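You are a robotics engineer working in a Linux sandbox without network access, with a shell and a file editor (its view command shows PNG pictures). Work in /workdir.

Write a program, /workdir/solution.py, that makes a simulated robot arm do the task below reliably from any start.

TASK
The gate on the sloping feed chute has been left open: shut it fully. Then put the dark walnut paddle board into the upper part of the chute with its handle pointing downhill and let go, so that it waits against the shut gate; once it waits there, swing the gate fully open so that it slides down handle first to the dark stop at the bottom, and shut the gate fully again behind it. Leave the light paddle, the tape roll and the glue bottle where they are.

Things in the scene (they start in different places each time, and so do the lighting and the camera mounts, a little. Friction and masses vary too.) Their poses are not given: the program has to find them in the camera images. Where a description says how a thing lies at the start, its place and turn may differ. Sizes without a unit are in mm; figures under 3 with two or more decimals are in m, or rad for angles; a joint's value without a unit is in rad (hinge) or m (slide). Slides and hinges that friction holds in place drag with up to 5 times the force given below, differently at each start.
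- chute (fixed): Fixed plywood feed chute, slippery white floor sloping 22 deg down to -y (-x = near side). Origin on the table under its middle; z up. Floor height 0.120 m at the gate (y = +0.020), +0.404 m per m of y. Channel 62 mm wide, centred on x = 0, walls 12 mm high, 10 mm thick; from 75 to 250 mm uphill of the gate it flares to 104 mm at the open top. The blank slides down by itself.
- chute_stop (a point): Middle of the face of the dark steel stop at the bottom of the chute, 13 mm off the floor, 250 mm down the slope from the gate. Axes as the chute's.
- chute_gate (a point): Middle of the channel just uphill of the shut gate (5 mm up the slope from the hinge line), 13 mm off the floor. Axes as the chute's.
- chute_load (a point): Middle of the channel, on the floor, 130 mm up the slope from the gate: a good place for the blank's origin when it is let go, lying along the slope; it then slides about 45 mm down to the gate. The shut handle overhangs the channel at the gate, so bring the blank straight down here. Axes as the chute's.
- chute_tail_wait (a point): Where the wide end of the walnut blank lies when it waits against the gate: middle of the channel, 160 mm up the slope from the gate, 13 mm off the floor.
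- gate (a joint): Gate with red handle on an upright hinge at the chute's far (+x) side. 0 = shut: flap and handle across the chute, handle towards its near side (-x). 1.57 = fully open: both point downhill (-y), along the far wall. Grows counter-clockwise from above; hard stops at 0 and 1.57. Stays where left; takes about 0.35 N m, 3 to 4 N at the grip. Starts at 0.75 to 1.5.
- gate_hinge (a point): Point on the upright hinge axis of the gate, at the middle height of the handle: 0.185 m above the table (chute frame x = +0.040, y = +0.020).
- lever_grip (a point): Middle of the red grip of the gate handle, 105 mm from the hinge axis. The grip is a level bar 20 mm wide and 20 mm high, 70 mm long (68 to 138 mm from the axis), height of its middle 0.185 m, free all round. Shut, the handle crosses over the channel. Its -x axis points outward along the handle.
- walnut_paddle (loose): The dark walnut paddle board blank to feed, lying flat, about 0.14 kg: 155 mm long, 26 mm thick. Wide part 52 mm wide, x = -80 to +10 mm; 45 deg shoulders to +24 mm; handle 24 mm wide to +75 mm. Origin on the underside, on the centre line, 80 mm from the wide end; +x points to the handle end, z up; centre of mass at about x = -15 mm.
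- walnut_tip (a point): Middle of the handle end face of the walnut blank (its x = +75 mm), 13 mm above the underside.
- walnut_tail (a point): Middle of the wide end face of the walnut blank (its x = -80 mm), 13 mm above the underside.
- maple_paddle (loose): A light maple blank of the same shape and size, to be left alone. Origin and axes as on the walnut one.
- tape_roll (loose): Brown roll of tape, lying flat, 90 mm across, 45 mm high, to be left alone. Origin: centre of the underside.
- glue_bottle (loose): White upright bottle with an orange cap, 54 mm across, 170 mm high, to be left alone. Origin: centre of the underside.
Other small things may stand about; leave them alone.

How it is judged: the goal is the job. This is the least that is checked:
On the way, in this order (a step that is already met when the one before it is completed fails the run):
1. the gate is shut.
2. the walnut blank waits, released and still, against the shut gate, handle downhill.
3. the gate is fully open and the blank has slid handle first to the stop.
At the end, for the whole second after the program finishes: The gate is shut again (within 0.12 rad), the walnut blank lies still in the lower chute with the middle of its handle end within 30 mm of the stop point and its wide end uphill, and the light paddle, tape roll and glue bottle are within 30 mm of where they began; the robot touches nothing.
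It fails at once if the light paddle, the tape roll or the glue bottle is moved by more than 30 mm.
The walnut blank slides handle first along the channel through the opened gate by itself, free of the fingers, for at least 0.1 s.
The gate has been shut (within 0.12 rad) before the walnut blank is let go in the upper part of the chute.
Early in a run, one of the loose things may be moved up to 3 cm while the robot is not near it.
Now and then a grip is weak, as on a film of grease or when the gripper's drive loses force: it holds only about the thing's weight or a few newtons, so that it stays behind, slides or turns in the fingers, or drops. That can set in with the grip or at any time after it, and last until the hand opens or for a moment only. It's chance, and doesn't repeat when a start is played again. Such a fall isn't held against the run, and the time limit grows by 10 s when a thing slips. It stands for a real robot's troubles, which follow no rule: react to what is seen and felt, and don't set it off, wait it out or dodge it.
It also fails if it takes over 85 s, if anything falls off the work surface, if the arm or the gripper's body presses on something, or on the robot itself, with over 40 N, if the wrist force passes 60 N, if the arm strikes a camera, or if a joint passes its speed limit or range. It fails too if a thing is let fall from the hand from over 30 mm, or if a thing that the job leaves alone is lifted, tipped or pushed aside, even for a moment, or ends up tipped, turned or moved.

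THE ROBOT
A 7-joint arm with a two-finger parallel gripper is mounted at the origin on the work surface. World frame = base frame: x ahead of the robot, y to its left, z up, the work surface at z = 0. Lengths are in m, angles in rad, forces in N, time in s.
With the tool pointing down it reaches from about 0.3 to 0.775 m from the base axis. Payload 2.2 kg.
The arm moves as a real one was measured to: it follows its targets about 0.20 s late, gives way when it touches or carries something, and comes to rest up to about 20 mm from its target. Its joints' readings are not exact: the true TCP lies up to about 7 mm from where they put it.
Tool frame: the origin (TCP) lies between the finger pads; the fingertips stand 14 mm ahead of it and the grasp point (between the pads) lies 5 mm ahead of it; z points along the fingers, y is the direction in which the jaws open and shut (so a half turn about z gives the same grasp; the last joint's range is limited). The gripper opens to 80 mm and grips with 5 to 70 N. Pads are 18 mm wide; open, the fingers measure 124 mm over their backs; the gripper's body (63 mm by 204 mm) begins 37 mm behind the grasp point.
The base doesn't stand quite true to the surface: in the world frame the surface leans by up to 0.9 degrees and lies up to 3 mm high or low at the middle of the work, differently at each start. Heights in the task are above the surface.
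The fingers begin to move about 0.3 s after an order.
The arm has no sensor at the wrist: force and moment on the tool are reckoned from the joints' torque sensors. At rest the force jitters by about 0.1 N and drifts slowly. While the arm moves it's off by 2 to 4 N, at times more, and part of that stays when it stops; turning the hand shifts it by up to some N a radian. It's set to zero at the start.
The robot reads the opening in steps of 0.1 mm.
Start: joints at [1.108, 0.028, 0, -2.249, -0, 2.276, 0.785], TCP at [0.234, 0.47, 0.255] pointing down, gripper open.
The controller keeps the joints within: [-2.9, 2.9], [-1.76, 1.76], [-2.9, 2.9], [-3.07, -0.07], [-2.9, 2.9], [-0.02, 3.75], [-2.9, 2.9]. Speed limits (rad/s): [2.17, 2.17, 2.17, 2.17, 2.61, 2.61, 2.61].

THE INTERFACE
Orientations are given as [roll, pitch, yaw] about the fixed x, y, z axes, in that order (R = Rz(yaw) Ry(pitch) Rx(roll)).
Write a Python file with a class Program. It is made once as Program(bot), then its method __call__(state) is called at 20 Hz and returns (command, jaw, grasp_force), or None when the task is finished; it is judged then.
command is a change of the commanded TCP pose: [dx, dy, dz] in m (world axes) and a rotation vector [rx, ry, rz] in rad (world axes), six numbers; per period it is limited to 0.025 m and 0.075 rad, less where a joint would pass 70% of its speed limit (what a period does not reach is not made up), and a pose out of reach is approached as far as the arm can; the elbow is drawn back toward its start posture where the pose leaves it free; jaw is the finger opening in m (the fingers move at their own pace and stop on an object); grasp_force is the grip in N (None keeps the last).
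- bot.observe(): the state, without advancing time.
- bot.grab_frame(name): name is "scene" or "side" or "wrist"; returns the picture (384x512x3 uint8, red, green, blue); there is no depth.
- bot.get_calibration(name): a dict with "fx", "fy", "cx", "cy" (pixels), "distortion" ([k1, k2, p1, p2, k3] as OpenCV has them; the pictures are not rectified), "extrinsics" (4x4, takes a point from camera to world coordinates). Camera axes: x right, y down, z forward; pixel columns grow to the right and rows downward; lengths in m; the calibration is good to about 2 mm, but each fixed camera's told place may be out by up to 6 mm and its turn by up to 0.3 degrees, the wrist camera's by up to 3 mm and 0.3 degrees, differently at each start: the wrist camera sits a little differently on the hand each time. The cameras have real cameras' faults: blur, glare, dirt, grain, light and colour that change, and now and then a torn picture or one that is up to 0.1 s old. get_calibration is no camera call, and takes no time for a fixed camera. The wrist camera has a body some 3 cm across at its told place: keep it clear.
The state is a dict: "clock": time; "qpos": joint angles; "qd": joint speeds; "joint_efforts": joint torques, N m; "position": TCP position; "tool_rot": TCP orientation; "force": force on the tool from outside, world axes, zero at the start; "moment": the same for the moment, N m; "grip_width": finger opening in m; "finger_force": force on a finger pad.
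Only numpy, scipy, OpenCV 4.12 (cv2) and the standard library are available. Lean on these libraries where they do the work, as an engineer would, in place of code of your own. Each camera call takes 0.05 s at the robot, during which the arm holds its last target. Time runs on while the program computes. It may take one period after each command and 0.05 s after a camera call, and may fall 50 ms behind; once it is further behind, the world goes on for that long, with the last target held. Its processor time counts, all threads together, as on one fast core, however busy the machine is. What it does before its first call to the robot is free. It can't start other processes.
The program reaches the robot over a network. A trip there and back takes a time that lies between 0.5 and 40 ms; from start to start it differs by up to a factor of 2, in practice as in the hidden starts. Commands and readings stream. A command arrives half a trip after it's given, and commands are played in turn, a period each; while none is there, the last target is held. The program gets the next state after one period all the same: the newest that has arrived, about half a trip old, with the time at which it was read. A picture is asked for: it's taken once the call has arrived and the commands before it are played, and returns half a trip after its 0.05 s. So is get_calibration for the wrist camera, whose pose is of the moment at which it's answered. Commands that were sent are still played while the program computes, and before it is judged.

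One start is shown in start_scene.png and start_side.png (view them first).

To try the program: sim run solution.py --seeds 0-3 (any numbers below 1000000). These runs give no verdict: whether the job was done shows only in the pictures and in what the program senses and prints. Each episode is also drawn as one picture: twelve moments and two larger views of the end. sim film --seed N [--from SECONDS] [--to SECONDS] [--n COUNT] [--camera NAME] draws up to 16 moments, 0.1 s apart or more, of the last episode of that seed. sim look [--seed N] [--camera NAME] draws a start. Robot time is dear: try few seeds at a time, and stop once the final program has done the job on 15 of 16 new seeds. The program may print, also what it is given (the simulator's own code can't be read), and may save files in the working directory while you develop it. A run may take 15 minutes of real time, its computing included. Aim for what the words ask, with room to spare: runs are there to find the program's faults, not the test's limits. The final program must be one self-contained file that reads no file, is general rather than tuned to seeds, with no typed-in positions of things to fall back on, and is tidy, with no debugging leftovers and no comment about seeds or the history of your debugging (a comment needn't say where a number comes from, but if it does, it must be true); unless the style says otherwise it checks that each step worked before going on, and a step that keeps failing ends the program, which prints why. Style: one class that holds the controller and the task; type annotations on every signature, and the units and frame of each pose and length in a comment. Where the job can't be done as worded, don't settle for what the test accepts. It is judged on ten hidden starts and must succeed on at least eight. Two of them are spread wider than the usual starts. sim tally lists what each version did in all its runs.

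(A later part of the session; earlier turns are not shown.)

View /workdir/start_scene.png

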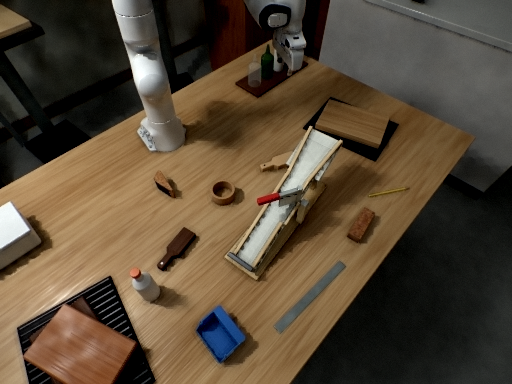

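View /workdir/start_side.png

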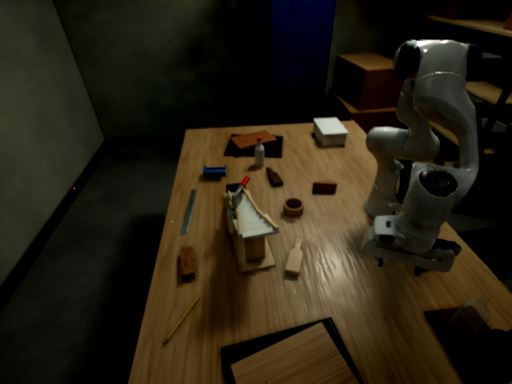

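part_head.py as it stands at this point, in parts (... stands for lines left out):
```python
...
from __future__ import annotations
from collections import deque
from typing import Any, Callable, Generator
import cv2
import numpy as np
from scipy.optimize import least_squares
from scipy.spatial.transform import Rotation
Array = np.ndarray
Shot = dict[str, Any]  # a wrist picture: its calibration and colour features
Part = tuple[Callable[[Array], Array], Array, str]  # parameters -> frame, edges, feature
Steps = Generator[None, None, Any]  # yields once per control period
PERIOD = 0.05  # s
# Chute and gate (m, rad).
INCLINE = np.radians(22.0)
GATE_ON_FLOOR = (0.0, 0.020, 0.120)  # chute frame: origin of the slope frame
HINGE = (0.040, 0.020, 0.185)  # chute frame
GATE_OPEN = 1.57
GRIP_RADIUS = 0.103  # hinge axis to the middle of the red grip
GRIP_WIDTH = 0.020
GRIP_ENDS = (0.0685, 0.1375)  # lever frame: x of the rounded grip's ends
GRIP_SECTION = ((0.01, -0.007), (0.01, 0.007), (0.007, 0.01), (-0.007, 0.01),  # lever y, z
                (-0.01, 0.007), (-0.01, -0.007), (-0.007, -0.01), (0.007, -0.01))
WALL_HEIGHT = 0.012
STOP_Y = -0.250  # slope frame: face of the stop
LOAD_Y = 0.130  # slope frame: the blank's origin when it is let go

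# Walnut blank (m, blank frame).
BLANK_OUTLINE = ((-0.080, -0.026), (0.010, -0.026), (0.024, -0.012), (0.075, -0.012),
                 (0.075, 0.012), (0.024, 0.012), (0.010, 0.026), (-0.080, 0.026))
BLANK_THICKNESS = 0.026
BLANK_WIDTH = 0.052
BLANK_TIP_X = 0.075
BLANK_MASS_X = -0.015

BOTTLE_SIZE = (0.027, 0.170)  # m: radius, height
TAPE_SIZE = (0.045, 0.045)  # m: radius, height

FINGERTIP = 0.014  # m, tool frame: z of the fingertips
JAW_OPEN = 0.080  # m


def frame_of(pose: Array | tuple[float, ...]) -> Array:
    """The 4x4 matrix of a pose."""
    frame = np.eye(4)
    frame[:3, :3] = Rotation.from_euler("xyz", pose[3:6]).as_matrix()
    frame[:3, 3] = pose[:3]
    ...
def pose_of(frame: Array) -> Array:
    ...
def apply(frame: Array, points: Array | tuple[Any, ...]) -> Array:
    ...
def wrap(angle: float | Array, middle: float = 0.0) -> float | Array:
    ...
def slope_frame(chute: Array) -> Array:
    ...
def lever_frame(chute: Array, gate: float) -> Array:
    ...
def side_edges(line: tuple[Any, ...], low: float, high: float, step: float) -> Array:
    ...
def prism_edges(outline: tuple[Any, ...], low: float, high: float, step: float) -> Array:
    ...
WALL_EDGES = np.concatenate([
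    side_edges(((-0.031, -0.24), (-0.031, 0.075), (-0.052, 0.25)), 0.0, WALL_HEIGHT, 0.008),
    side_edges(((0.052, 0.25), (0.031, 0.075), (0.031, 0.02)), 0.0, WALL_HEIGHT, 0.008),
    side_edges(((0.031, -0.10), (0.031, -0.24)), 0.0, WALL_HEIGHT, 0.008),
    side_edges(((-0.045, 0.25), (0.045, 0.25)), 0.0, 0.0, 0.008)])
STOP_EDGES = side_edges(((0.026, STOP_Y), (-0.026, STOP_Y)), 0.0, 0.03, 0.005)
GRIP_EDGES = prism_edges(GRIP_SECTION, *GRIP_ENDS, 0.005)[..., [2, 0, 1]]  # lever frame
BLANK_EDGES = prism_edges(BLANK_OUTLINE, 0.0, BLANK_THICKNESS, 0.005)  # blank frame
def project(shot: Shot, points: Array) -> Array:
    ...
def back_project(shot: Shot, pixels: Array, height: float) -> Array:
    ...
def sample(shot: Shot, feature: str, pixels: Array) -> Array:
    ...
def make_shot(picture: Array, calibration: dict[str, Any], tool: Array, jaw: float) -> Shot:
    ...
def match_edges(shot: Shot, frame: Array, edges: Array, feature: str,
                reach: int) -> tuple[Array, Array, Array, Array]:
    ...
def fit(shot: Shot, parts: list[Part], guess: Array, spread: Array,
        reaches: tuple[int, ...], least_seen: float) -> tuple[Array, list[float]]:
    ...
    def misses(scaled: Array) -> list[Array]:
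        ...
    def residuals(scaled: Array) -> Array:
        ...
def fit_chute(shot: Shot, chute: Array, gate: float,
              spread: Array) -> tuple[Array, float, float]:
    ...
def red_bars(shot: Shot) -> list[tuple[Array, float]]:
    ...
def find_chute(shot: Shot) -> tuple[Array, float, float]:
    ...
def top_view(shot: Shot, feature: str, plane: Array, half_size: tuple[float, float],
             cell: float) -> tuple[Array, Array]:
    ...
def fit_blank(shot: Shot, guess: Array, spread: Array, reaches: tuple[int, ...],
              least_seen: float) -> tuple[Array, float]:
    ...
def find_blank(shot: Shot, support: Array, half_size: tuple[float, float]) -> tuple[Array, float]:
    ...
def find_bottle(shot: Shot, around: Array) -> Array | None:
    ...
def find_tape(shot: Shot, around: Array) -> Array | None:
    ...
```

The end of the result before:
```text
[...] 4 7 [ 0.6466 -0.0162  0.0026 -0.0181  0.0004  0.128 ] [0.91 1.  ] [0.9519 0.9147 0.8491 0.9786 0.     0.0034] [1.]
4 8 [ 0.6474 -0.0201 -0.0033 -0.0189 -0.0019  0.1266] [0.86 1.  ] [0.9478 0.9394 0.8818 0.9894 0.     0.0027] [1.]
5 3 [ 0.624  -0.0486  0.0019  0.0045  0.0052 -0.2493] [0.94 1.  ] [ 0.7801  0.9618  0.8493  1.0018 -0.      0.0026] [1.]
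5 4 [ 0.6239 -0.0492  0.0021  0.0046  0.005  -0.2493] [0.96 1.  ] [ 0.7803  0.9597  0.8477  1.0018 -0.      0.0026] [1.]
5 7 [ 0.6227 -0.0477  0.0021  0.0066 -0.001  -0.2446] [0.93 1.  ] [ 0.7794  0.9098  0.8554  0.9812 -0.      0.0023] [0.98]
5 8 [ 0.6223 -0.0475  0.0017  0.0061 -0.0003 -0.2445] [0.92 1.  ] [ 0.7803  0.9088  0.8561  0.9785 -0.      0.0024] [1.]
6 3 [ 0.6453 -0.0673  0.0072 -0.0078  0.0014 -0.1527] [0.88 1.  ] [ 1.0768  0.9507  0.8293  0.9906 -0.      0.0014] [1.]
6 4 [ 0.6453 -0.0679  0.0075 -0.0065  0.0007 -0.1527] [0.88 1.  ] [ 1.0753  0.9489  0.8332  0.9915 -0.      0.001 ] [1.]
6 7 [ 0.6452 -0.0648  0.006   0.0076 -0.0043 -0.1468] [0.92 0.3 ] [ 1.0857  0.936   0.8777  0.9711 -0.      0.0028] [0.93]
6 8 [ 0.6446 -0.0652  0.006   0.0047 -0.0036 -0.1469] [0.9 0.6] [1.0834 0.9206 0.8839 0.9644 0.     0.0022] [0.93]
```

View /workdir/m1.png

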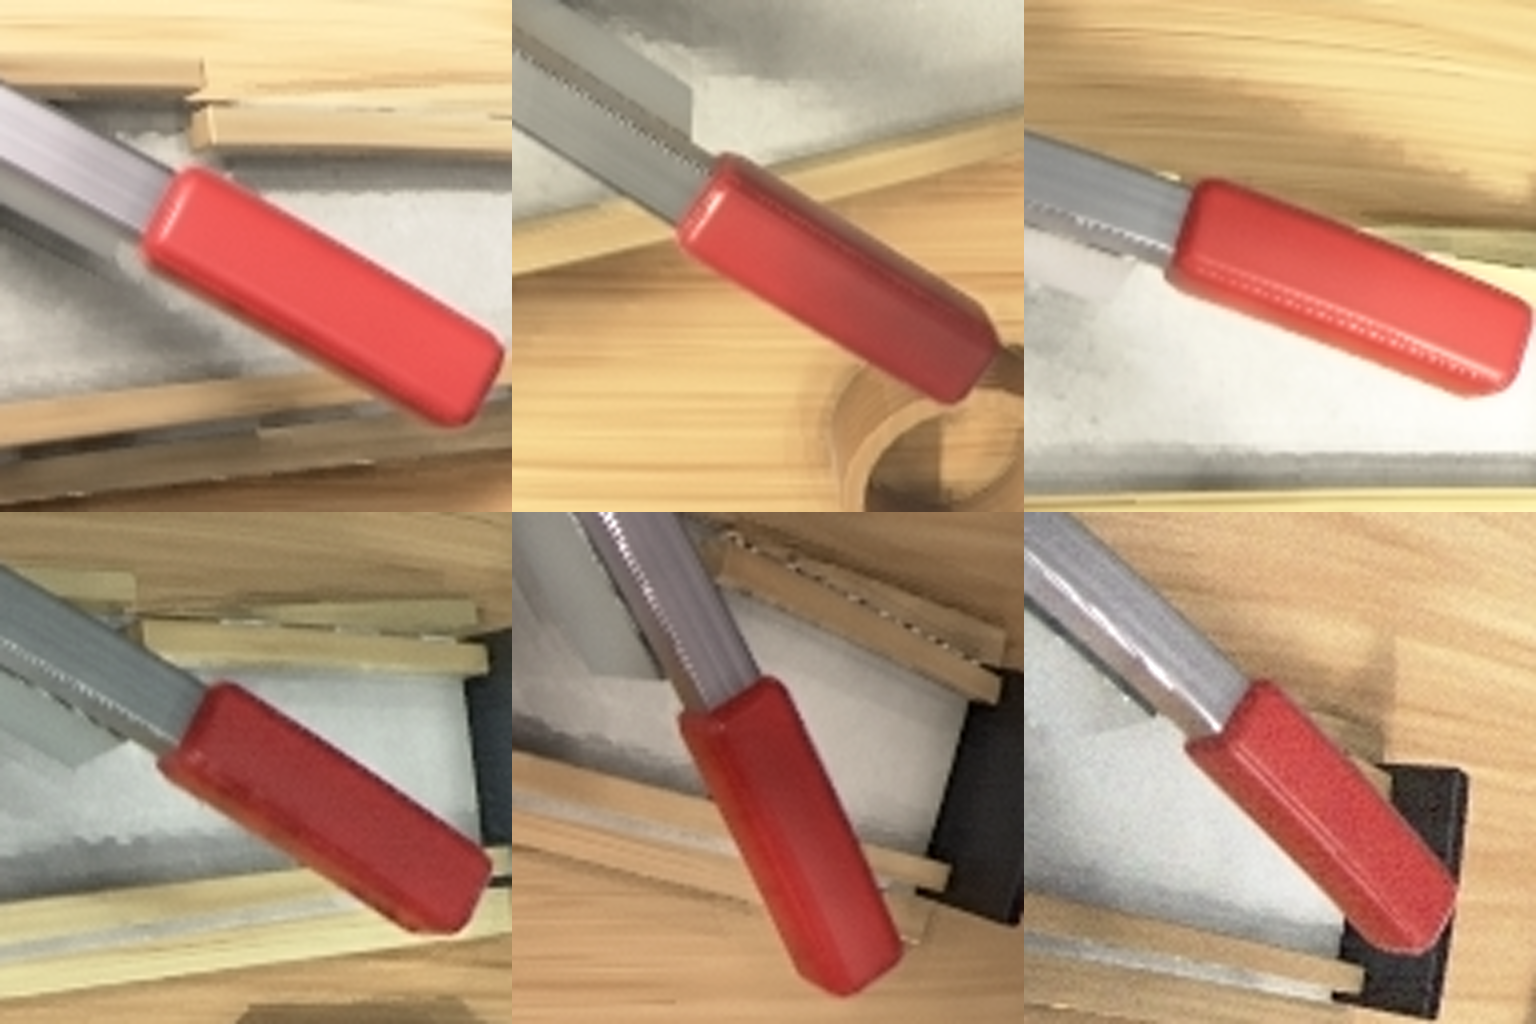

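```bash
cd /workdir; python3 - <<'E'
s=open('part_head.py').read()
def rep(a,b):
    global s
    assert s.count(a)==1,a
    s=s.replace(a,b)
a=s.index("GRIP_ENDS = ");b=s.index("WALL_HEIGHT =")
s=s[:a]+'''GRIP_ENDS = (0.070, 0.137)  # lever frame: x of the ends of the rounded grip, as it looks
GRIP_SECTION = ((0.009, -0.006), (0.009, 0.006), (0.006, 0.009), (-0.006, 0.009),  # lever y, z
                (-0.009, 0.006), (-0.009, -0.006), (-0.006, -0.009), (0.006, -0.009))
'''+s[b:]
rep('''FINGERTIP = 0.014  # m, tool frame: z of the fingertips
JAW_OPEN = 0.080  # m
''','''# Arm and hand.
FINGERTIP = 0.014  # m, tool frame: z of the fingertips
GRASP_POINT = 0.005  # m, tool frame: z of the pads' middle
JAW_OPEN = 0.080  # m
LAG = 0.25  # s by which the readings trail the targets
SPEED, TURN_RATE = 0.26, 0.75  # m/s, rad/s: averages over a free move
WRIST_MIDDLE, WRIST_RANGE = 0.785, 2.75  # rad: tool yaw less the arm's bearing; middle, half range
CAMERA_PITCH = -0.37  # rad: tool pitch at which the camera looks straight down
TRAVEL_HEIGHT = 0.30  # m: TCP height that clears everything, also with the blank in hand
TIP_HEIGHT = 0.011  # m, blank frame: z of the fingertips in the grasp, level with the wall tops
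CLEARANCE = 0.012  # m wanted between the hand and other things
# Tool poses from which the camera sweeps the reachable part of the table.
LOOKOUTS = tuple(np.array([x, y, 0.42, np.pi, CAMERA_PITCH, 0.0])
                 for x, y in ((0.47, 0.0), (0.36, 0.22), (0.36, -0.22), (0.62, 0.0)))
''')
open('part_head.py','w').write(s)
E
cat > part_tail.py <<'E'


def box_points(low: tuple[float, ...], high: tuple[float, ...]) -> Array:
    """Points at most 16 mm apart on the faces of a box (m)."""
    axes = [np.linspace(a, b, 1 + int(np.ceil((b - a) / 0.016))) for a, b in zip(low, high)]
    grid = np.stack(np.meshgrid(*axes), axis=-1).reshape(-1, 3)
    return grid[(np.isclose(grid, low) | np.isclose(grid, high)).any(axis=1)]


# Tool frame (m): body, camera with the wrist's front, open fingers, wrist.
HAND_POINTS = np.concatenate([
    box_points((-0.03, -0.102, -0.1), (0.03, 0.102, -0.032)),
    box_points((0.03, -0.018, -0.16), (0.094, 0.018, -0.062)),
    *(box_points((-0.009, y - 0.007, -0.005), (0.009, y + 0.007, FINGERTIP))
      for y in (-0.047, 0.047)),
    *(box_points((-0.01, y - 0.01, -0.032), (0.01, y + 0.01, -0.01)) for y in (-0.052, 0.052)),
    [(radius * np.cos(angle), radius * np.sin(angle), z)
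     for radius, z in ((0.046, -0.12), (0.05, -0.14), (0.058, -0.16), (0.06, -0.18), (0.06, -0.2))
     for angle in np.radians(np.arange(0, 360, 20))]])


def clearance(points: Array, chute: Array, posts: list[tuple[Array, float, float]]) -> float:
    """Least distance (m) from world points to the chute, with its gate shut, and to posts.

    A post is a standing cylinder: world x, y, then radius and height (m).
    """
    boxes = ((frame_of(chute), (((-0.066, -0.232, 0.0), (0.066, 0.232, 0.012)),  # base
                                ((-0.036, 0.15, 0.0), (0.036, 0.205, 0.18)),  # leg
                                ((-0.098, 0.01, 0.175), (0.07, 0.03, 0.2)))),  # lever
             (slope_frame(chute), (((-0.048, -0.25, -0.012), (0.048, 0.09, 0.012)),  # channel
                                   ((-0.064, 0.09, -0.012), (0.064, 0.252, 0.012)),  # flare
                                   ((-0.036, -0.25, -0.2), (0.036, 0.1, 0.0)),  # underside
                                   ((-0.048, -0.268, -0.01), (0.048, -0.25, 0.04)))))  # stop
    gaps = []
    for frame, corners in boxes:
        local = apply(np.linalg.inv(frame), points)
        gaps += [np.maximum(low - local, local - high) for low, high in np.array(corners)]
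    gaps += [np.c_[np.linalg.norm(points[:, :2] - place, axis=1) - radius, points[:, 2] - height]
             for place, radius, height in posts]
    return min(np.min(np.linalg.norm(np.maximum(gap, 0), axis=1) + np.minimum(gap.max(axis=1), 0))
               for gap in gaps)


def tool_pose(frame: Array) -> Array:
    """Pose of a downward tool frame, with roll near pi and yaw as the last joint reaches it."""
    pose = pose_of(frame)
    pose[3] = wrap(pose[3], np.pi)
    pose[5] = wrap(pose[5], np.arctan2(pose[1], pose[0]) + WRIST_MIDDLE)
    return pose


def within_wrist_range(pose: Array) -> Array:
    """The tool pose with its yaw brought inside the last joint's range."""
    middle = np.arctan2(pose[1], pose[0]) + WRIST_MIDDLE
    return np.r_[pose[:5], np.clip(wrap(pose[5], middle), middle - WRIST_RANGE,
                                   middle + WRIST_RANGE)]


def at_height(pose: Array, height: float) -> Array:
    """The pose with its z set to `height` (m)."""
    return np.r_[pose[:2], height, pose[3:]]


class Program:
    """Controller and task. The task is a generator that runs on by one step each period."""

    def __init__(self, bot: Any) -> None:
        cv2.setNumThreads(1)
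        self.bot = bot
        self.forces: deque[Array] = deque(maxlen=3)  # N, world axes: the latest readings
        self.sense(bot.observe())
        self.goal = self.pose.copy()  # tool pose wanted now
        self.goals = deque([np.r_[self.clock, self.goal]], maxlen=20)  # s, then the pose
        self.trim = np.zeros(6)  # m, rad: added to the goal against the arm's standing error
        self.trimming = True  # off while the hand is meant to touch something
        self.sent = frame_of(self.goal)  # the target that the commands so far add up to
        self.jaw, self.squeeze = JAW_OPEN, 20.0  # m, N
        self.chute = np.zeros(6)  # pose, once seen
        self.gate = 0.0  # rad, once seen
        self.blank: Array | None = None  # frame, as last seen
        self.posts: dict[str, tuple[Array, float, float]] = {}  # bottle and tape; see clearance()
        self.steps = self.task()

    def __call__(self, state: dict[str, Any]) -> tuple[Array, float, float] | None:
        self.sense(state)
        try:
            next(self.steps)
        except StopIteration:
            return None
        except RuntimeError as failure:
            print(f"Giving up after {self.clock:.1f} s: {failure}")
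            return None
        return self.command(), self.jaw, self.squeeze

    # Controller.

    def sense(self, state: dict[str, Any]) -> None:
        """Take in a new state."""
        self.clock = float(state["clock"])  # s
        self.pose = tool_pose(frame_of(np.r_[state["position"], state["tool_rot"]]))
        self.width = float(state["grip_width"])  # m
        self.at_rest = np.abs(state["qd"]).max() < 0.02  # rad/s
        self.forces.append(np.asarray(state["force"]))
        self.force = np.mean(self.forces, axis=0)  # N, world axes

    def command(self) -> Array:
        """The change of target (m, rad; world axes) that takes the arm to the trimmed goal."""
        self.goals.append(np.r_[self.clock, self.goal])
        times, *past = np.array(self.goals).T
        due = np.array([np.interp(self.clock - LAG, times, values) for values in past])
        if self.trimming:
            pace = np.linalg.norm((self.goal - due) / (0.012, 0.012, 0.012, 0.05, 0.05, 0.05))
            error = np.r_[(due - self.pose)[:3], wrap((due - self.pose)[3:])]
            limit = np.array([0.025, 0.025, 0.025, 0.1, 0.1, 0.1])
            self.trim = np.clip(self.trim + 2.0 * PERIOD * error / (1 + pace ** 2), -limit, limit)
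        target = frame_of(self.goal + self.trim)
        shift = target[:3, 3] - self.sent[:3, 3]
        turn = Rotation.from_matrix(target[:3, :3] @ self.sent[:3, :3].T).as_rotvec()
        shift /= max(1.0, np.linalg.norm(shift) / 0.024)
        turn /= max(1.0, np.linalg.norm(turn) / 0.07)
        self.sent[:3, 3] += shift
        self.sent[:3, :3] = Rotation.from_rotvec(turn).as_matrix() @ self.sent[:3, :3]
        return np.r_[shift, turn]

    def wait(self, duration: float, done: Callable[[], bool] = bool) -> Steps:
        """Hold the goal for `duration` s, or until `done`; returns whether it was."""
        end = self.clock + duration
        while self.clock < end and not done():
            yield
        return done()

    def move(self, pose: Array, speed: float = SPEED, stop: Callable[[], bool] = bool) -> Steps:
        """Take the goal straight to a tool pose at `speed` m/s; False if `stop` cut it short."""
        start, change = self.goal.copy(), pose - self.goal
        bearing = np.arctan2(pose[1], pose[0]) - np.arctan2(start[1], start[0])
        turn = max(np.linalg.norm(change[3:]), 0.7 * abs(change[5] - bearing))
        duration = max(np.linalg.norm(change[:3]) / speed, turn / TURN_RATE) + 0.2
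        for share in np.linspace(0, 1, 1 + int(np.ceil(duration / PERIOD)))[1:]:
            if stop():
                self.goal = self.pose.copy()
                return False
            self.goal = start + change * share ** 2 * (3 - 2 * share)
            yield
        return True

    def travel(self, pose: Array, stop: Callable[[], bool] = bool) -> Steps:
        """Move to a tool pose above the things, rising clear of them first."""
        if self.goal[2] < TRAVEL_HEIGHT - 0.03:
            if not (yield from self.move(at_height(self.goal, TRAVEL_HEIGHT), stop=stop)):
                return False
        return (yield from self.move(pose, stop=stop))

    def settle(self, tolerance: float, stop: Callable[[], bool] = bool) -> Steps:
        """Wait until the TCP is within `tolerance` m of the goal; False if `stop` cut it short."""
        yield from self.wait(LAG, stop)
        yield from self.wait(1.2, lambda: stop() or bool(
            np.linalg.norm((self.goal - self.pose)[:3]) < tolerance
            and np.linalg.norm(wrap((self.goal - self.pose)[3:])) < 12 * tolerance))
        return not stop()

    def bump_guard(self, limit: float) -> Callable[[], bool]:
        """A test for the force having changed by more than `limit` N from now."""
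        before = self.force.copy()
        return lambda: bool(np.linalg.norm(self.force - before) > limit)

    def grip(self, force: float) -> Steps:
        """Close the jaws with `force` N until they stand still."""
        self.trimming = False
        self.jaw, self.squeeze = 0.0, force
        yield from self.wait(0.4)
        for _ in range(10):
            before = self.width
            yield from self.wait(0.12)
            if abs(self.width - before) < 0.0005:
                break

    def release(self, opening: float) -> Steps:
        """Stop pushing, and open the jaws to `opening` m."""
        self.goal = np.r_[self.pose[:3], self.goal[3:] + wrap(self.pose[3:] - self.goal[3:])]
        yield from self.wait(0.1)
        self.jaw = opening
        yield from self.wait(1.2, lambda: self.width > opening - 0.004)
        self.trimming = True

    # Seeing.

    def look(self) -> Steps:
        """Come to rest and return a shot: the median of three wrist pictures."""
        yield from self.wait(LAG + 0.1)
        self.trimming = False
        yield from self.wait(0.8, lambda: self.at_rest)
        a, b = (self.bot.grab_frame("wrist") for _ in range(2))
        calibration = self.bot.get_calibration("wrist")
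        c = self.bot.grab_frame("wrist")
        self.trimming = True
        picture = np.maximum(np.minimum(a, b), np.minimum(np.maximum(a, b), c))
        return make_shot(picture, calibration, frame_of(self.pose), self.width)

    def locate_chute(self) -> Steps:
        """Find the chute and its gate; note the blank and the bottle if they are in view."""
        for lookout in LOOKOUTS:
            yield from self.travel(lookout)
            shot = yield from self.look()
            self.chute, self.gate, quality = find_chute(shot)
            if quality > 0.65:
                self.blank = self.spot_blank(shot)
                if self.blank is not None:
                    self.spot_posts(shot, self.blank[:3, 3])
                return
        raise RuntimeError("the chute was not found")

    def spot_blank(self, shot: Shot) -> Array | None:
        """Frame of the walnut blank if the shot shows it on the table or in the chute."""
        table = frame_of((0.53, 0.0, self.chute[2], 0.0, 0.0, 0.0))  # middle of the arm's reach
        for support, half_size in ((table, (0.33, 0.55)), (slope_frame(self.chute), (0.12, 0.3))):
            blank, quality = find_blank(shot, support, half_size)
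            if quality > 0.72:
                return blank
        return None

    def spot_posts(self, shot: Shot, around: Array) -> None:
        """Note the bottle and the tape roll where the shot shows them near a world point (m)."""
        for name, find, size in (("bottle", find_bottle, BOTTLE_SIZE),
                                 ("tape", find_tape, TAPE_SIZE)):
            place = find(shot, around)
            if place is not None and abs(
                    apply(np.linalg.inv(frame_of(self.chute)), (*place, 0))[0]) > 0.01:
                self.posts[name] = (place, *size)

    def locate_blank(self) -> Steps:
        """Find the walnut blank afresh, with a last look from straight above it."""
        for lookout in (None, *LOOKOUTS):
            if lookout is not None:
                yield from self.travel(lookout)
                self.blank = self.spot_blank((yield from self.look()))
            if self.blank is not None:
                middle = self.blank[:3, 3]
                yaw = within_wrist_range(np.r_[middle, 0, 0, pose_of(self.blank)[5] + np.pi])[5]
                back = 0.125 * np.array([np.cos(yaw), np.sin(yaw)])  # m: puts it in mid-view
                yield from self.travel(within_wrist_range(
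                    np.r_[middle[:2] - 0.5 * back, 0.37, np.pi, CAMERA_PITCH * 0.6, yaw]))
                shot = yield from self.look()
                self.blank = self.spot_blank(shot)
                if self.blank is not None:
                    self.spot_posts(shot, self.blank[:3, 3])
                    return
        raise RuntimeError("the walnut blank was not found lying flat")

    def inspect_gate(self) -> Steps:
        """Look at the gate from above its grip, update chute and gate, and return the shot."""
        for _ in range(2):
            yield from self.travel(at_height(self.grip_pose(self.gate), TRAVEL_HEIGHT))
            shot = yield from self.look()
            spread = np.array([0.005, 0.005, 0.004, 0.005, 0.005, 0.01, 0.15])
            chute, gate, quality = fit_chute(shot, self.chute, self.gate, spread)
            if quality < 0.55:
                chute, gate, quality = find_chute(shot)
            if quality >= 0.55:
                self.chute, self.gate = chute, gate
                return shot
            yield from self.locate_chute()
        raise RuntimeError("the gate cannot be seen from above")

    def blank_rests_at(self, shot: Shot, tip_y: float) -> bool:
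        """Whether the blank lies handle downhill in the channel, tip at slope y = `tip_y` (m)."""
        wanted = slope_frame(self.chute) @ frame_of((0, tip_y + BLANK_TIP_X, 0, 0, 0, -np.pi / 2))
        spread = np.array([0.01, 0.005, 0.003, 0.02, 0.02, 0.08])
        blank, quality = fit_blank(shot, wanted, spread, (14, 8, 4), 0.4)
        off = np.abs(pose_of(np.linalg.inv(wanted) @ blank))
        return bool(quality > 0.5 and off[0] < 0.012 and off[1] < 0.012 and off[5] < 0.25)

    # The gate.

    def grip_pose(self, gate: float) -> Array:
        """Tool pose that holds the red grip with the gate at an angle (rad)."""
        place = apply(lever_frame(self.chute, gate), (GRIP_RADIUS, 0.0, GRASP_POINT))
        return tool_pose(frame_of((*place, np.pi, 0.0, self.chute[5] + gate)))

    def swing(self, target: float) -> Steps:
        """Turn the held gate towards its hard stop at `target` rad until that is felt."""
        way = np.sign(target - GATE_OPEN / 2)
        to_shut_lever = np.linalg.inv(lever_frame(self.chute, 0.0))
        before, aim, rate, drags = self.force.copy(), self.gate, 0.0, []
        end = self.clock + 8.0
        while self.clock < end:
            x, y, _ = apply(to_shut_lever, self.pose[:3])
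            hand = np.arctan2(y, x)
            slack = max(self.width - GRIP_WIDTH, 0.0) / 2 / GRIP_RADIUS  # jaws forced apart
            self.gate = hand - way * slack
            left = way * (target - self.gate)
            push = -way * (self.force - before) @ lever_frame(self.chute, hand)[:3, 1]  # N
            if left > 0.15:
                drags.append(push)
            drag = np.median(drags[-12:]) if len(drags) > 12 else 12.0
            if ((left < 0.1 and push > drag + 8.0) or left < -0.12
                    or np.linalg.norm(self.force - before) > 38.0):
                break
            rate = min(rate + 3.0 * PERIOD, np.clip(2.0 * (left - 0.08), 0.15, 0.9))  # rad/s
            aim += way * rate * PERIOD
            self.goal = self.grip_pose(aim)
            yield
        self.gate = np.clip(self.gate, 0.0, GATE_OPEN)

    def set_gate(self, target: float) -> Steps:
        """Bring the gate to its hard stop at `target` rad; returns a shot that shows it there."""
        shot = yield from self.inspect_gate()
        for _ in range(4):
            if abs(self.gate - target) < 0.06:
                return shot
            self.jaw = 0.06
            bumped = self.bump_guard(15.0)
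            if ((yield from self.move(self.grip_pose(self.gate), 0.14, bumped))
                    and (yield from self.settle(0.004, bumped))):
                yield from self.grip(40.0)
                if abs(self.width - GRIP_WIDTH) < 0.008:
                    yield from self.swing(target)
            yield from self.release(0.05)
            yield from self.move(at_height(self.goal, self.goal[2] + 0.03))
            self.jaw = JAW_OPEN
            shot = yield from self.inspect_gate()
        if abs(self.gate - target) < 0.06:
            return shot
        raise RuntimeError(f"the gate stays at {self.gate:.2f} rad instead of {target:.2f}")

    # The blank.

    def plan_grasp(self) -> list[Array]:
        """Tool poses from travel height down to a grasp across the blank's wide part.

        Where chute, bottle or tape are in the way, the grasp is moved along the blank, the hand
        is leant, or it comes in from the side that is away from the chute.
        """
        to_blank = np.linalg.inv(self.blank)
        away = frame_of(self.chute)[:3, 0] * np.sign(
            apply(np.linalg.inv(frame_of(self.chute)), self.blank[:3, 3])[0])
        options = sorted(
            ((abs(x - BLANK_MASS_X) / 0.03 + abs(pitch) / 0.25 + abs(roll) / 0.06 + side / 0.03,
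              x, pitch, roll, side)
             for x in (BLANK_MASS_X, -0.002, -0.03, -0.05) for pitch in (0.0, -0.3, 0.3)
             for roll in (0.0, -0.1, 0.1, -0.18, 0.18) for side in (0.0, 0.03, 0.06)))
        best, best_gap = [], -np.inf
        for _, x, pitch, roll, side in options:
            grasp = within_wrist_range(tool_pose(
                self.blank @ frame_of((x, 0, TIP_HEIGHT, np.pi + roll, pitch, np.pi))
                @ frame_of((0, 0, -FINGERTIP, 0, 0, 0))))
            above = at_height(grasp, grasp[2] + 0.028)
            beside = above + np.r_[side * away, 0, 0, 0]
            path = [at_height(beside, max(TRAVEL_HEIGHT, grasp[2] + 0.14)), beside, above, grasp]
            hand = apply(frame_of(np.r_[0, 0, 0, grasp[3:]]), HAND_POINTS)
            gap = CLEARANCE
            for place in (grasp[:3], above[:3], *np.linspace(beside[:3], path[0][:3], 12)):
                gap = min(gap, clearance(hand + place, self.chute, list(self.posts.values())))
                if gap <= best_gap:
                    break
            if gap > best_gap + 0.001:
                best, best_gap = path, gap
            if best_gap > CLEARANCE - 0.001:
                break
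        if best_gap < -0.008:
            raise RuntimeError("there is no room for the hand round the walnut blank")
        return best

    def dropped(self) -> bool:
        """Whether the closed jaws no longer span the blank's wide part."""
        return abs(self.width - BLANK_WIDTH) > 0.008

    def pick_blank(self) -> Steps:
        """Grasp the blank and lift it; returns its frame in the tool frame, or None on failure."""
        top, beside, _, grasp = self.plan_grasp()
        yield from self.travel(top)
        bumped = self.bump_guard(15.0)
        if not (yield from self.move(at_height(beside, grasp[2] + 0.11), stop=bumped)):
            return None
        spread = np.array([0.01, 0.01, 0.004, 0.015, 0.015, 0.1])
        blank, quality = fit_blank((yield from self.look()), self.blank, spread, (14, 7, 4, 3), 0.5)
        if quality < 0.65:
            return None
        self.blank = blank
        _, beside, above, grasp = self.plan_grasp()
        bumped = self.bump_guard(12.0)
        arrived = ((yield from self.move(at_height(beside, self.goal[2]), 0.1, bumped))
                   and (yield from self.move(beside, 0.12, bumped))
                   and (yield from self.move(above, 0.08, bumped))
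                   and (yield from self.settle(0.003, bumped))
                   and (yield from self.move(grasp, 0.06, bumped))
                   and (yield from self.settle(0.0015, bumped)))
        if arrived:
            yield from self.grip(50.0)
        held = np.linalg.inv(frame_of(self.pose)) @ self.blank
        self.trimming = True
        if self.goal[2] < above[2] - 0.001:
            yield from self.move(above, 0.08)
        yield from self.move(beside, 0.1)
        if not arrived or self.dropped():
            return None
        return held

    def see_in_hand(self, held: Array) -> Steps:
        """Measure the blank's frame in the tool frame anew; None if it is not seen there."""
        shot = yield from self.look()
        tool = frame_of(self.pose)
        spread = np.array([0.008, 0.004, 0.005, 0.02, 0.15, 0.02])
        blank, quality = fit_blank(shot, tool @ held, spread, (30, 15, 8, 4), 0.25)
        return np.linalg.inv(tool) @ blank if quality > 0.5 else None

    def place_blank(self, held: Array) -> Steps:
        """Carry the blank, whose frame in the tool frame is `held`, to the chute and let go."""
        load = slope_frame(self.chute) @ frame_of((0, LOAD_Y, 0, 0, 0, -np.pi / 2))
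        down = tool_pose(load @ np.linalg.inv(held))
        if not ((yield from self.travel(at_height(down, TRAVEL_HEIGHT), self.dropped))
                and (yield from self.move(at_height(down, down[2] + 0.04), 0.15, self.dropped))):
            return
        seen = yield from self.see_in_hand(held)
        if seen is not None:
            down = tool_pose(load @ np.linalg.inv(seen))
        bumped = self.bump_guard(10.0)
        yield from self.move(at_height(down, down[2] + 0.016), 0.06, bumped)
        yield from self.settle(0.002, bumped)
        self.trimming = False
        before = self.force[2]
        while (self.goal[2] > down[2] - 0.015 and self.force[2] - before < 5.0
               and not self.dropped()):
            self.goal = at_height(self.goal, self.goal[2] - 0.018 * PERIOD)
            yield
        yield from self.release(0.066)

    def load_blank(self) -> Steps:
        """Get the blank to wait against the shut gate, handle downhill."""
        for _ in range(4):
            yield from self.locate_blank()
            held = yield from self.pick_blank()
            if held is not None:
                yield from self.place_blank(held)
                yield from self.move(at_height(self.goal, self.goal[2] + 0.03))
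            self.jaw = JAW_OPEN
            if held is not None:
                shot = yield from self.set_gate(0.0)
                if self.blank_rests_at(shot, 0.005):
                    return
                self.blank = self.spot_blank(shot)
        raise RuntimeError("the walnut blank could not be brought to wait at the gate")

    def task(self) -> Steps:
        """The whole job."""
        yield from self.locate_chute()
        yield from self.set_gate(0.0)
        yield from self.load_blank()
        shot = yield from self.set_gate(GATE_OPEN)
        if not self.blank_rests_at(shot, STOP_Y):
            raise RuntimeError("the walnut blank did not slide down to the stop")
        shot = yield from self.set_gate(0.0)
        print(f"Done after {self.clock:.1f} s.")
E
cat > dbg.py <<'E'


# ---- development logging ----
import pickle as _pk, os as _os, time as _t
_L={'states':[],'shots':[],'ev':[]}
_P=Program
_ms=make_shot
_me=[None]
def _say(*a):
    m=' '.join(str(np.round(x,4)) if isinstance(x,(np.ndarray,float)) else str(x) for x in a)
    _L['ev'].append('%.1f %s'%(_me[0].clock,m))
def make_shot(p,c,t,j):
    _L['shots'].append((_me[0].clock,p,c,t,j)); _say('shot',len(_L['shots'])-1); return _ms(p,c,t,j)
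_fc=fit_chute
def fit_chute(*a):
    r=_fc(*a); _say('  chute',r[0],float(r[1]),r[2]); return r
_fb=fit_blank
def fit_blank(*a):
    r=_fb(*a); _say('  blank',pose_of(r[0]),round(r[1],2),'d',pose_of(np.linalg.inv(a[1])@r[0])); return r
np.set_printoptions(suppress=True,linewidth=200)
def _w(name):
    f=getattr(_P,name)
    def g(self,*a,**k):
        _say('>',name,*[x for x in a if isinstance(x,float)])
        r=yield from f(self,*a,**k)
        _say('<',name,pose_of(r) if isinstance(r,np.ndarray) else '','w',self.width,'f',self.force.round(1),'err',(self.pose-self.goal),'gate',float(self.gate))
        return r
    setattr(_P,name,g)
for _n in ('swing','grip','release','pick_blank','place_blank','see_in_hand'): _w(_n)
_pg=_P.plan_grasp
def _pg2(self):
    r=_pg(self); _say('plan',pose_of(np.linalg.inv(self.blank)@frame_of(r[3])),'side',r[1][:2]-r[2][:2],{k:v[0].round(3).tolist() for k,v in self.posts.items()}); return r
_P.plan_grasp=_pg2
class Program(_P):
    def __init__(self,bot):
        _me[0]=self; super().__init__(bot)
    def __call__(self,st):
        try:
            r=super().__call__(st)
        except Exception:
            import traceback; print(traceback.format_exc()); r=None
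        if self.clock>84: r=None
        _L['states'].append((st,self.goal.copy(),self.trim.copy(),self.jaw))
        if r is None:
            _os.makedirs('/workdir/runs',exist_ok=True)
            n='/workdir/runs/r_%d'%(_t.time()*1000%1e8)
            _L['chute']=self.chute
            _pk.dump(_L,open(n+'.pkl','wb')); open(n+'.txt','w').write('\n'.join(_L['ev'])+'\n'); print(n)
        return r
E
cat > mk.sh <<'E'
cat part_head.py part_tail.py > solution.py; cat solution.py dbg.py > dev.py
E
sh mk.sh; time sim run dev.py --seeds 1; cat runs/*.txt
```

```text
seed 1: ran (68.44 s, 0.67 s of it while the program computed)
  peaks (forces smoothed over 0.04 s; joint_speed as a share of its limit): {'wrist_N': 21.22, 'joint_speed': 0.55}
  printed:
    Done after 66.9 s.
    /workdir/runs/r_22446926
seed 1 drawn, picture: /workdir/pics/film_8_1.png
1 run
3.9 shot 0
3.9   chute [ 0.6473 -0.0191  0.0029 -0.0067  0.0064  0.1252] 0.9362 0.9576
3.9   blank [ 0.5221 -0.2099  0.002   0.0001  0.0012 -1.5319] 1.0 d [-0.0001 -0.0029 -0.0009  0.0001  0.0012  0.0389]
7.1 shot 1
7.1   chute [ 0.6453 -0.025   0.0023 -0.0099  0.0049  0.1201] 0.9342 0.9189
8.6 > grip 40.0
9.6 < grip  w 0.0199 f [-2.3  1.7  2.5] err [ 0.0018  0.0002 -0.      0.0134  0.0011  0.019 ] gate 0.9342
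9.6 > swing 0.0
13.0 < swing  w 0.0222 f [-5.3 -8.7 -0.3] err [-0.0032 -0.0243  0.0011 -0.0191  0.0262  0.1072] gate 0.0
13.0 > release 0.05
13.8 < release  w 0.0486 f [-1.8  1.9  0. ] err [ 0.0001  0.0002 -0.0001 -0.0038 -0.0002  0.0138] gate 0.0
15.7 shot 2
15.7   chute [ 0.6455 -0.0222  0.0029 -0.0121  0.0044  0.1229] -0.0129 0.8889
19.3 shot 3
19.3   blank [ 0.5408 -0.2346  0.0022 -0.0006  0.0004 -1.5343] 0.99 d [-0.0004  0.0008 -0.0007 -0.0006  0.0004  0.0365]
19.3 > pick_blank
19.3 plan [-0.002  -0.0025  0.0248  2.9616  0.     -3.1416] side [0. 0.] {'bottle': [0.581, -0.375], 'tape': [0.435, -0.043]}
21.8 shot 4
21.8   blank [ 0.5433 -0.224  -0.0019  0.0027 -0.005  -1.5202] 0.98 d [-0.0105  0.0029 -0.0041  0.0033 -0.0054  0.0141]
21.8 plan [-0.002  -0.0025  0.0248  2.9616  0.      3.1416] side [0. 0.] {'bottle': [0.581, -0.375], 'tape': [0.435, -0.043]}
26.1 > grip 50.0
26.9 < grip  w 0.0537 f [-1.   2.6  5.5] err [-0.0002 -0.0033  0.0001 -0.0007  0.005   0.0085] gate -0.0129
27.7 < pick_blank [ 0.0014 -0.0016  0.025   2.9608 -0.0034 -3.1323] w 0.0537 f [ 1.5  2.4 -0.7] err [ 0.0075 -0.0037 -0.0175 -0.0185  0.0111  0.0049] gate -0.0129
27.7 > place_blank
31.1 > see_in_hand
31.8 shot 5
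31.8   blank [ 0.6287  0.1196  0.2103 -0.0213  0.3451 -1.4729] 0.9 d [-0.0011 -0.0026  0.0012 -0.0008 -0.0291 -0.0158]
31.8 < see_in_hand [ 0.0026 -0.004   0.0233  2.9599  0.0281 -3.122 ] w 0.0537 f [-0.2  2.2 -2.3] err [ 0.0028 -0.0001 -0.0011  0.0097 -0.0026 -0.0069] gate -0.0129
34.6 > release 0.066
35.2 < release  w 0.0627 f [5.8 3.  1.2] err [ 0.004  -0.0009  0.0019 -0.0149  0.0025 -0.0008] gate -0.0129
35.2 < place_blank  w 0.0627 f [5.8 3.  1.2] err [ 0.004  -0.0009  0.0019 -0.0149  0.0025 -0.0008] gate -0.0129
39.0 shot 6
39.0   chute [ 0.6454 -0.0218  0.0028 -0.0144  0.004   0.123 ] -0.0069 0.8889
39.0   blank [ 0.6384  0.0846  0.1506 -0.0131  0.3675 -1.4728] 0.87 d [-0.0092  0.0055 -0.0043 -0.0004 -0.0018 -0.0219]
39.8 shot 7
39.8   chute [ 0.6456 -0.022   0.0024 -0.0153  0.0037  0.1231] -0.0061 0.8889
41.3 > grip 40.0
42.3 < grip  w 0.0199 f [-3.9  0.6  2.7] err [ 0.0031  0.0008  0.0001 -0.002   0.0134 -0.0072] gate -0.0061
42.3 > swing 1.57
45.7 < swing  w 0.0208 f [-9.3  3.   0. ] err [-0.0178  0.0006 -0.0021  0.0387 -0.0287 -0.1064] gate 1.57
45.7 > release 0.05
46.5 < release  w 0.0481 f [0.5 2.2 0.5] err [-0.0008 -0.0006 -0.0003  0.0091 -0.0042 -0.0148] gate 1.57
48.6 shot 8
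48.6   chute [ 0.6469 -0.0262  0.0007 -0.0155  0.004   0.1148] 1.5728 0.5254
48.6   chute [ 0.6449 -0.0231 -0.0033 -0.0002 -0.0016  0.0711] 1.6336 0.7119
48.6   chute [ 0.645  -0.0231 -0.003  -0.0005 -0.0019  0.0705] 1.6344 0.7119
48.6   chute [ 0.6449 -0.0232 -0.0032 -0.0003 -0.0013  0.0713] 1.6326 0.7119
50.3 > grip 40.0
51.3 < grip  w 0.0199 f [1.4 2.9 0.3] err [ 0.0009  0.0018  0.0009 -0.0143  0.0027 -0.0107] gate 1.6336
51.3 > swing 1.57
53.8 < swing  w 0.0237 f [-18.9   1.1   3.2] err [-0.0338 -0.0077  0.0006  0.0445 -0.0297 -0.1283] gate 1.57
53.8 > release 0.05
54.5 < release  w 0.0471 f [ 1.1  2.5 -0.3] err [ 0.0016  0.0014  0.0003 -0.0034 -0.0012 -0.0026] gate 1.57
56.8 shot 9
56.8   chute [ 0.6454 -0.0232 -0.0041 -0.0007 -0.0026  0.0764] 1.6254 0.7586
56.8   blank [ 0.6574 -0.1714  0.0464 -0.006   0.364  -1.4738] 0.71 d [ 0.0074  0.0007 -0.0013 -0.0162 -0.0192  0.0183]
58.0 shot 10
58.0   chute [ 0.6459 -0.0239 -0.0045 -0.0011 -0.0038  0.085 ] 1.6189 0.7458
59.5 > grip 40.0
60.5 < grip  w 0.0199 f [-0.4  2.5  1.4] err [ 0.0011  0.001   0.0014 -0.0048  0.0028 -0.0015] gate 1.6189
60.5 > swing 0.0
64.2 < swing  w 0.0216 f [-5.6 -8.7 -0.1] err [-0.006  -0.0191  0.0028 -0.0313  0.0243  0.105 ] gate 0.0
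64.2 > release 0.05
65.0 < release  w 0.0484 f [-2.2  1.2  1.3] err [ 0.0001  0.0027 -0.0003 -0.0141  0.0001  0.0187] gate 0.0
66.9 shot 11
66.9   chute [ 0.6466 -0.0222  0.0003 -0.004  -0.0072  0.1154] -0.0271 0.8333

real	1m19.061s
user	0m0.034s
sys	0m0.005s
```

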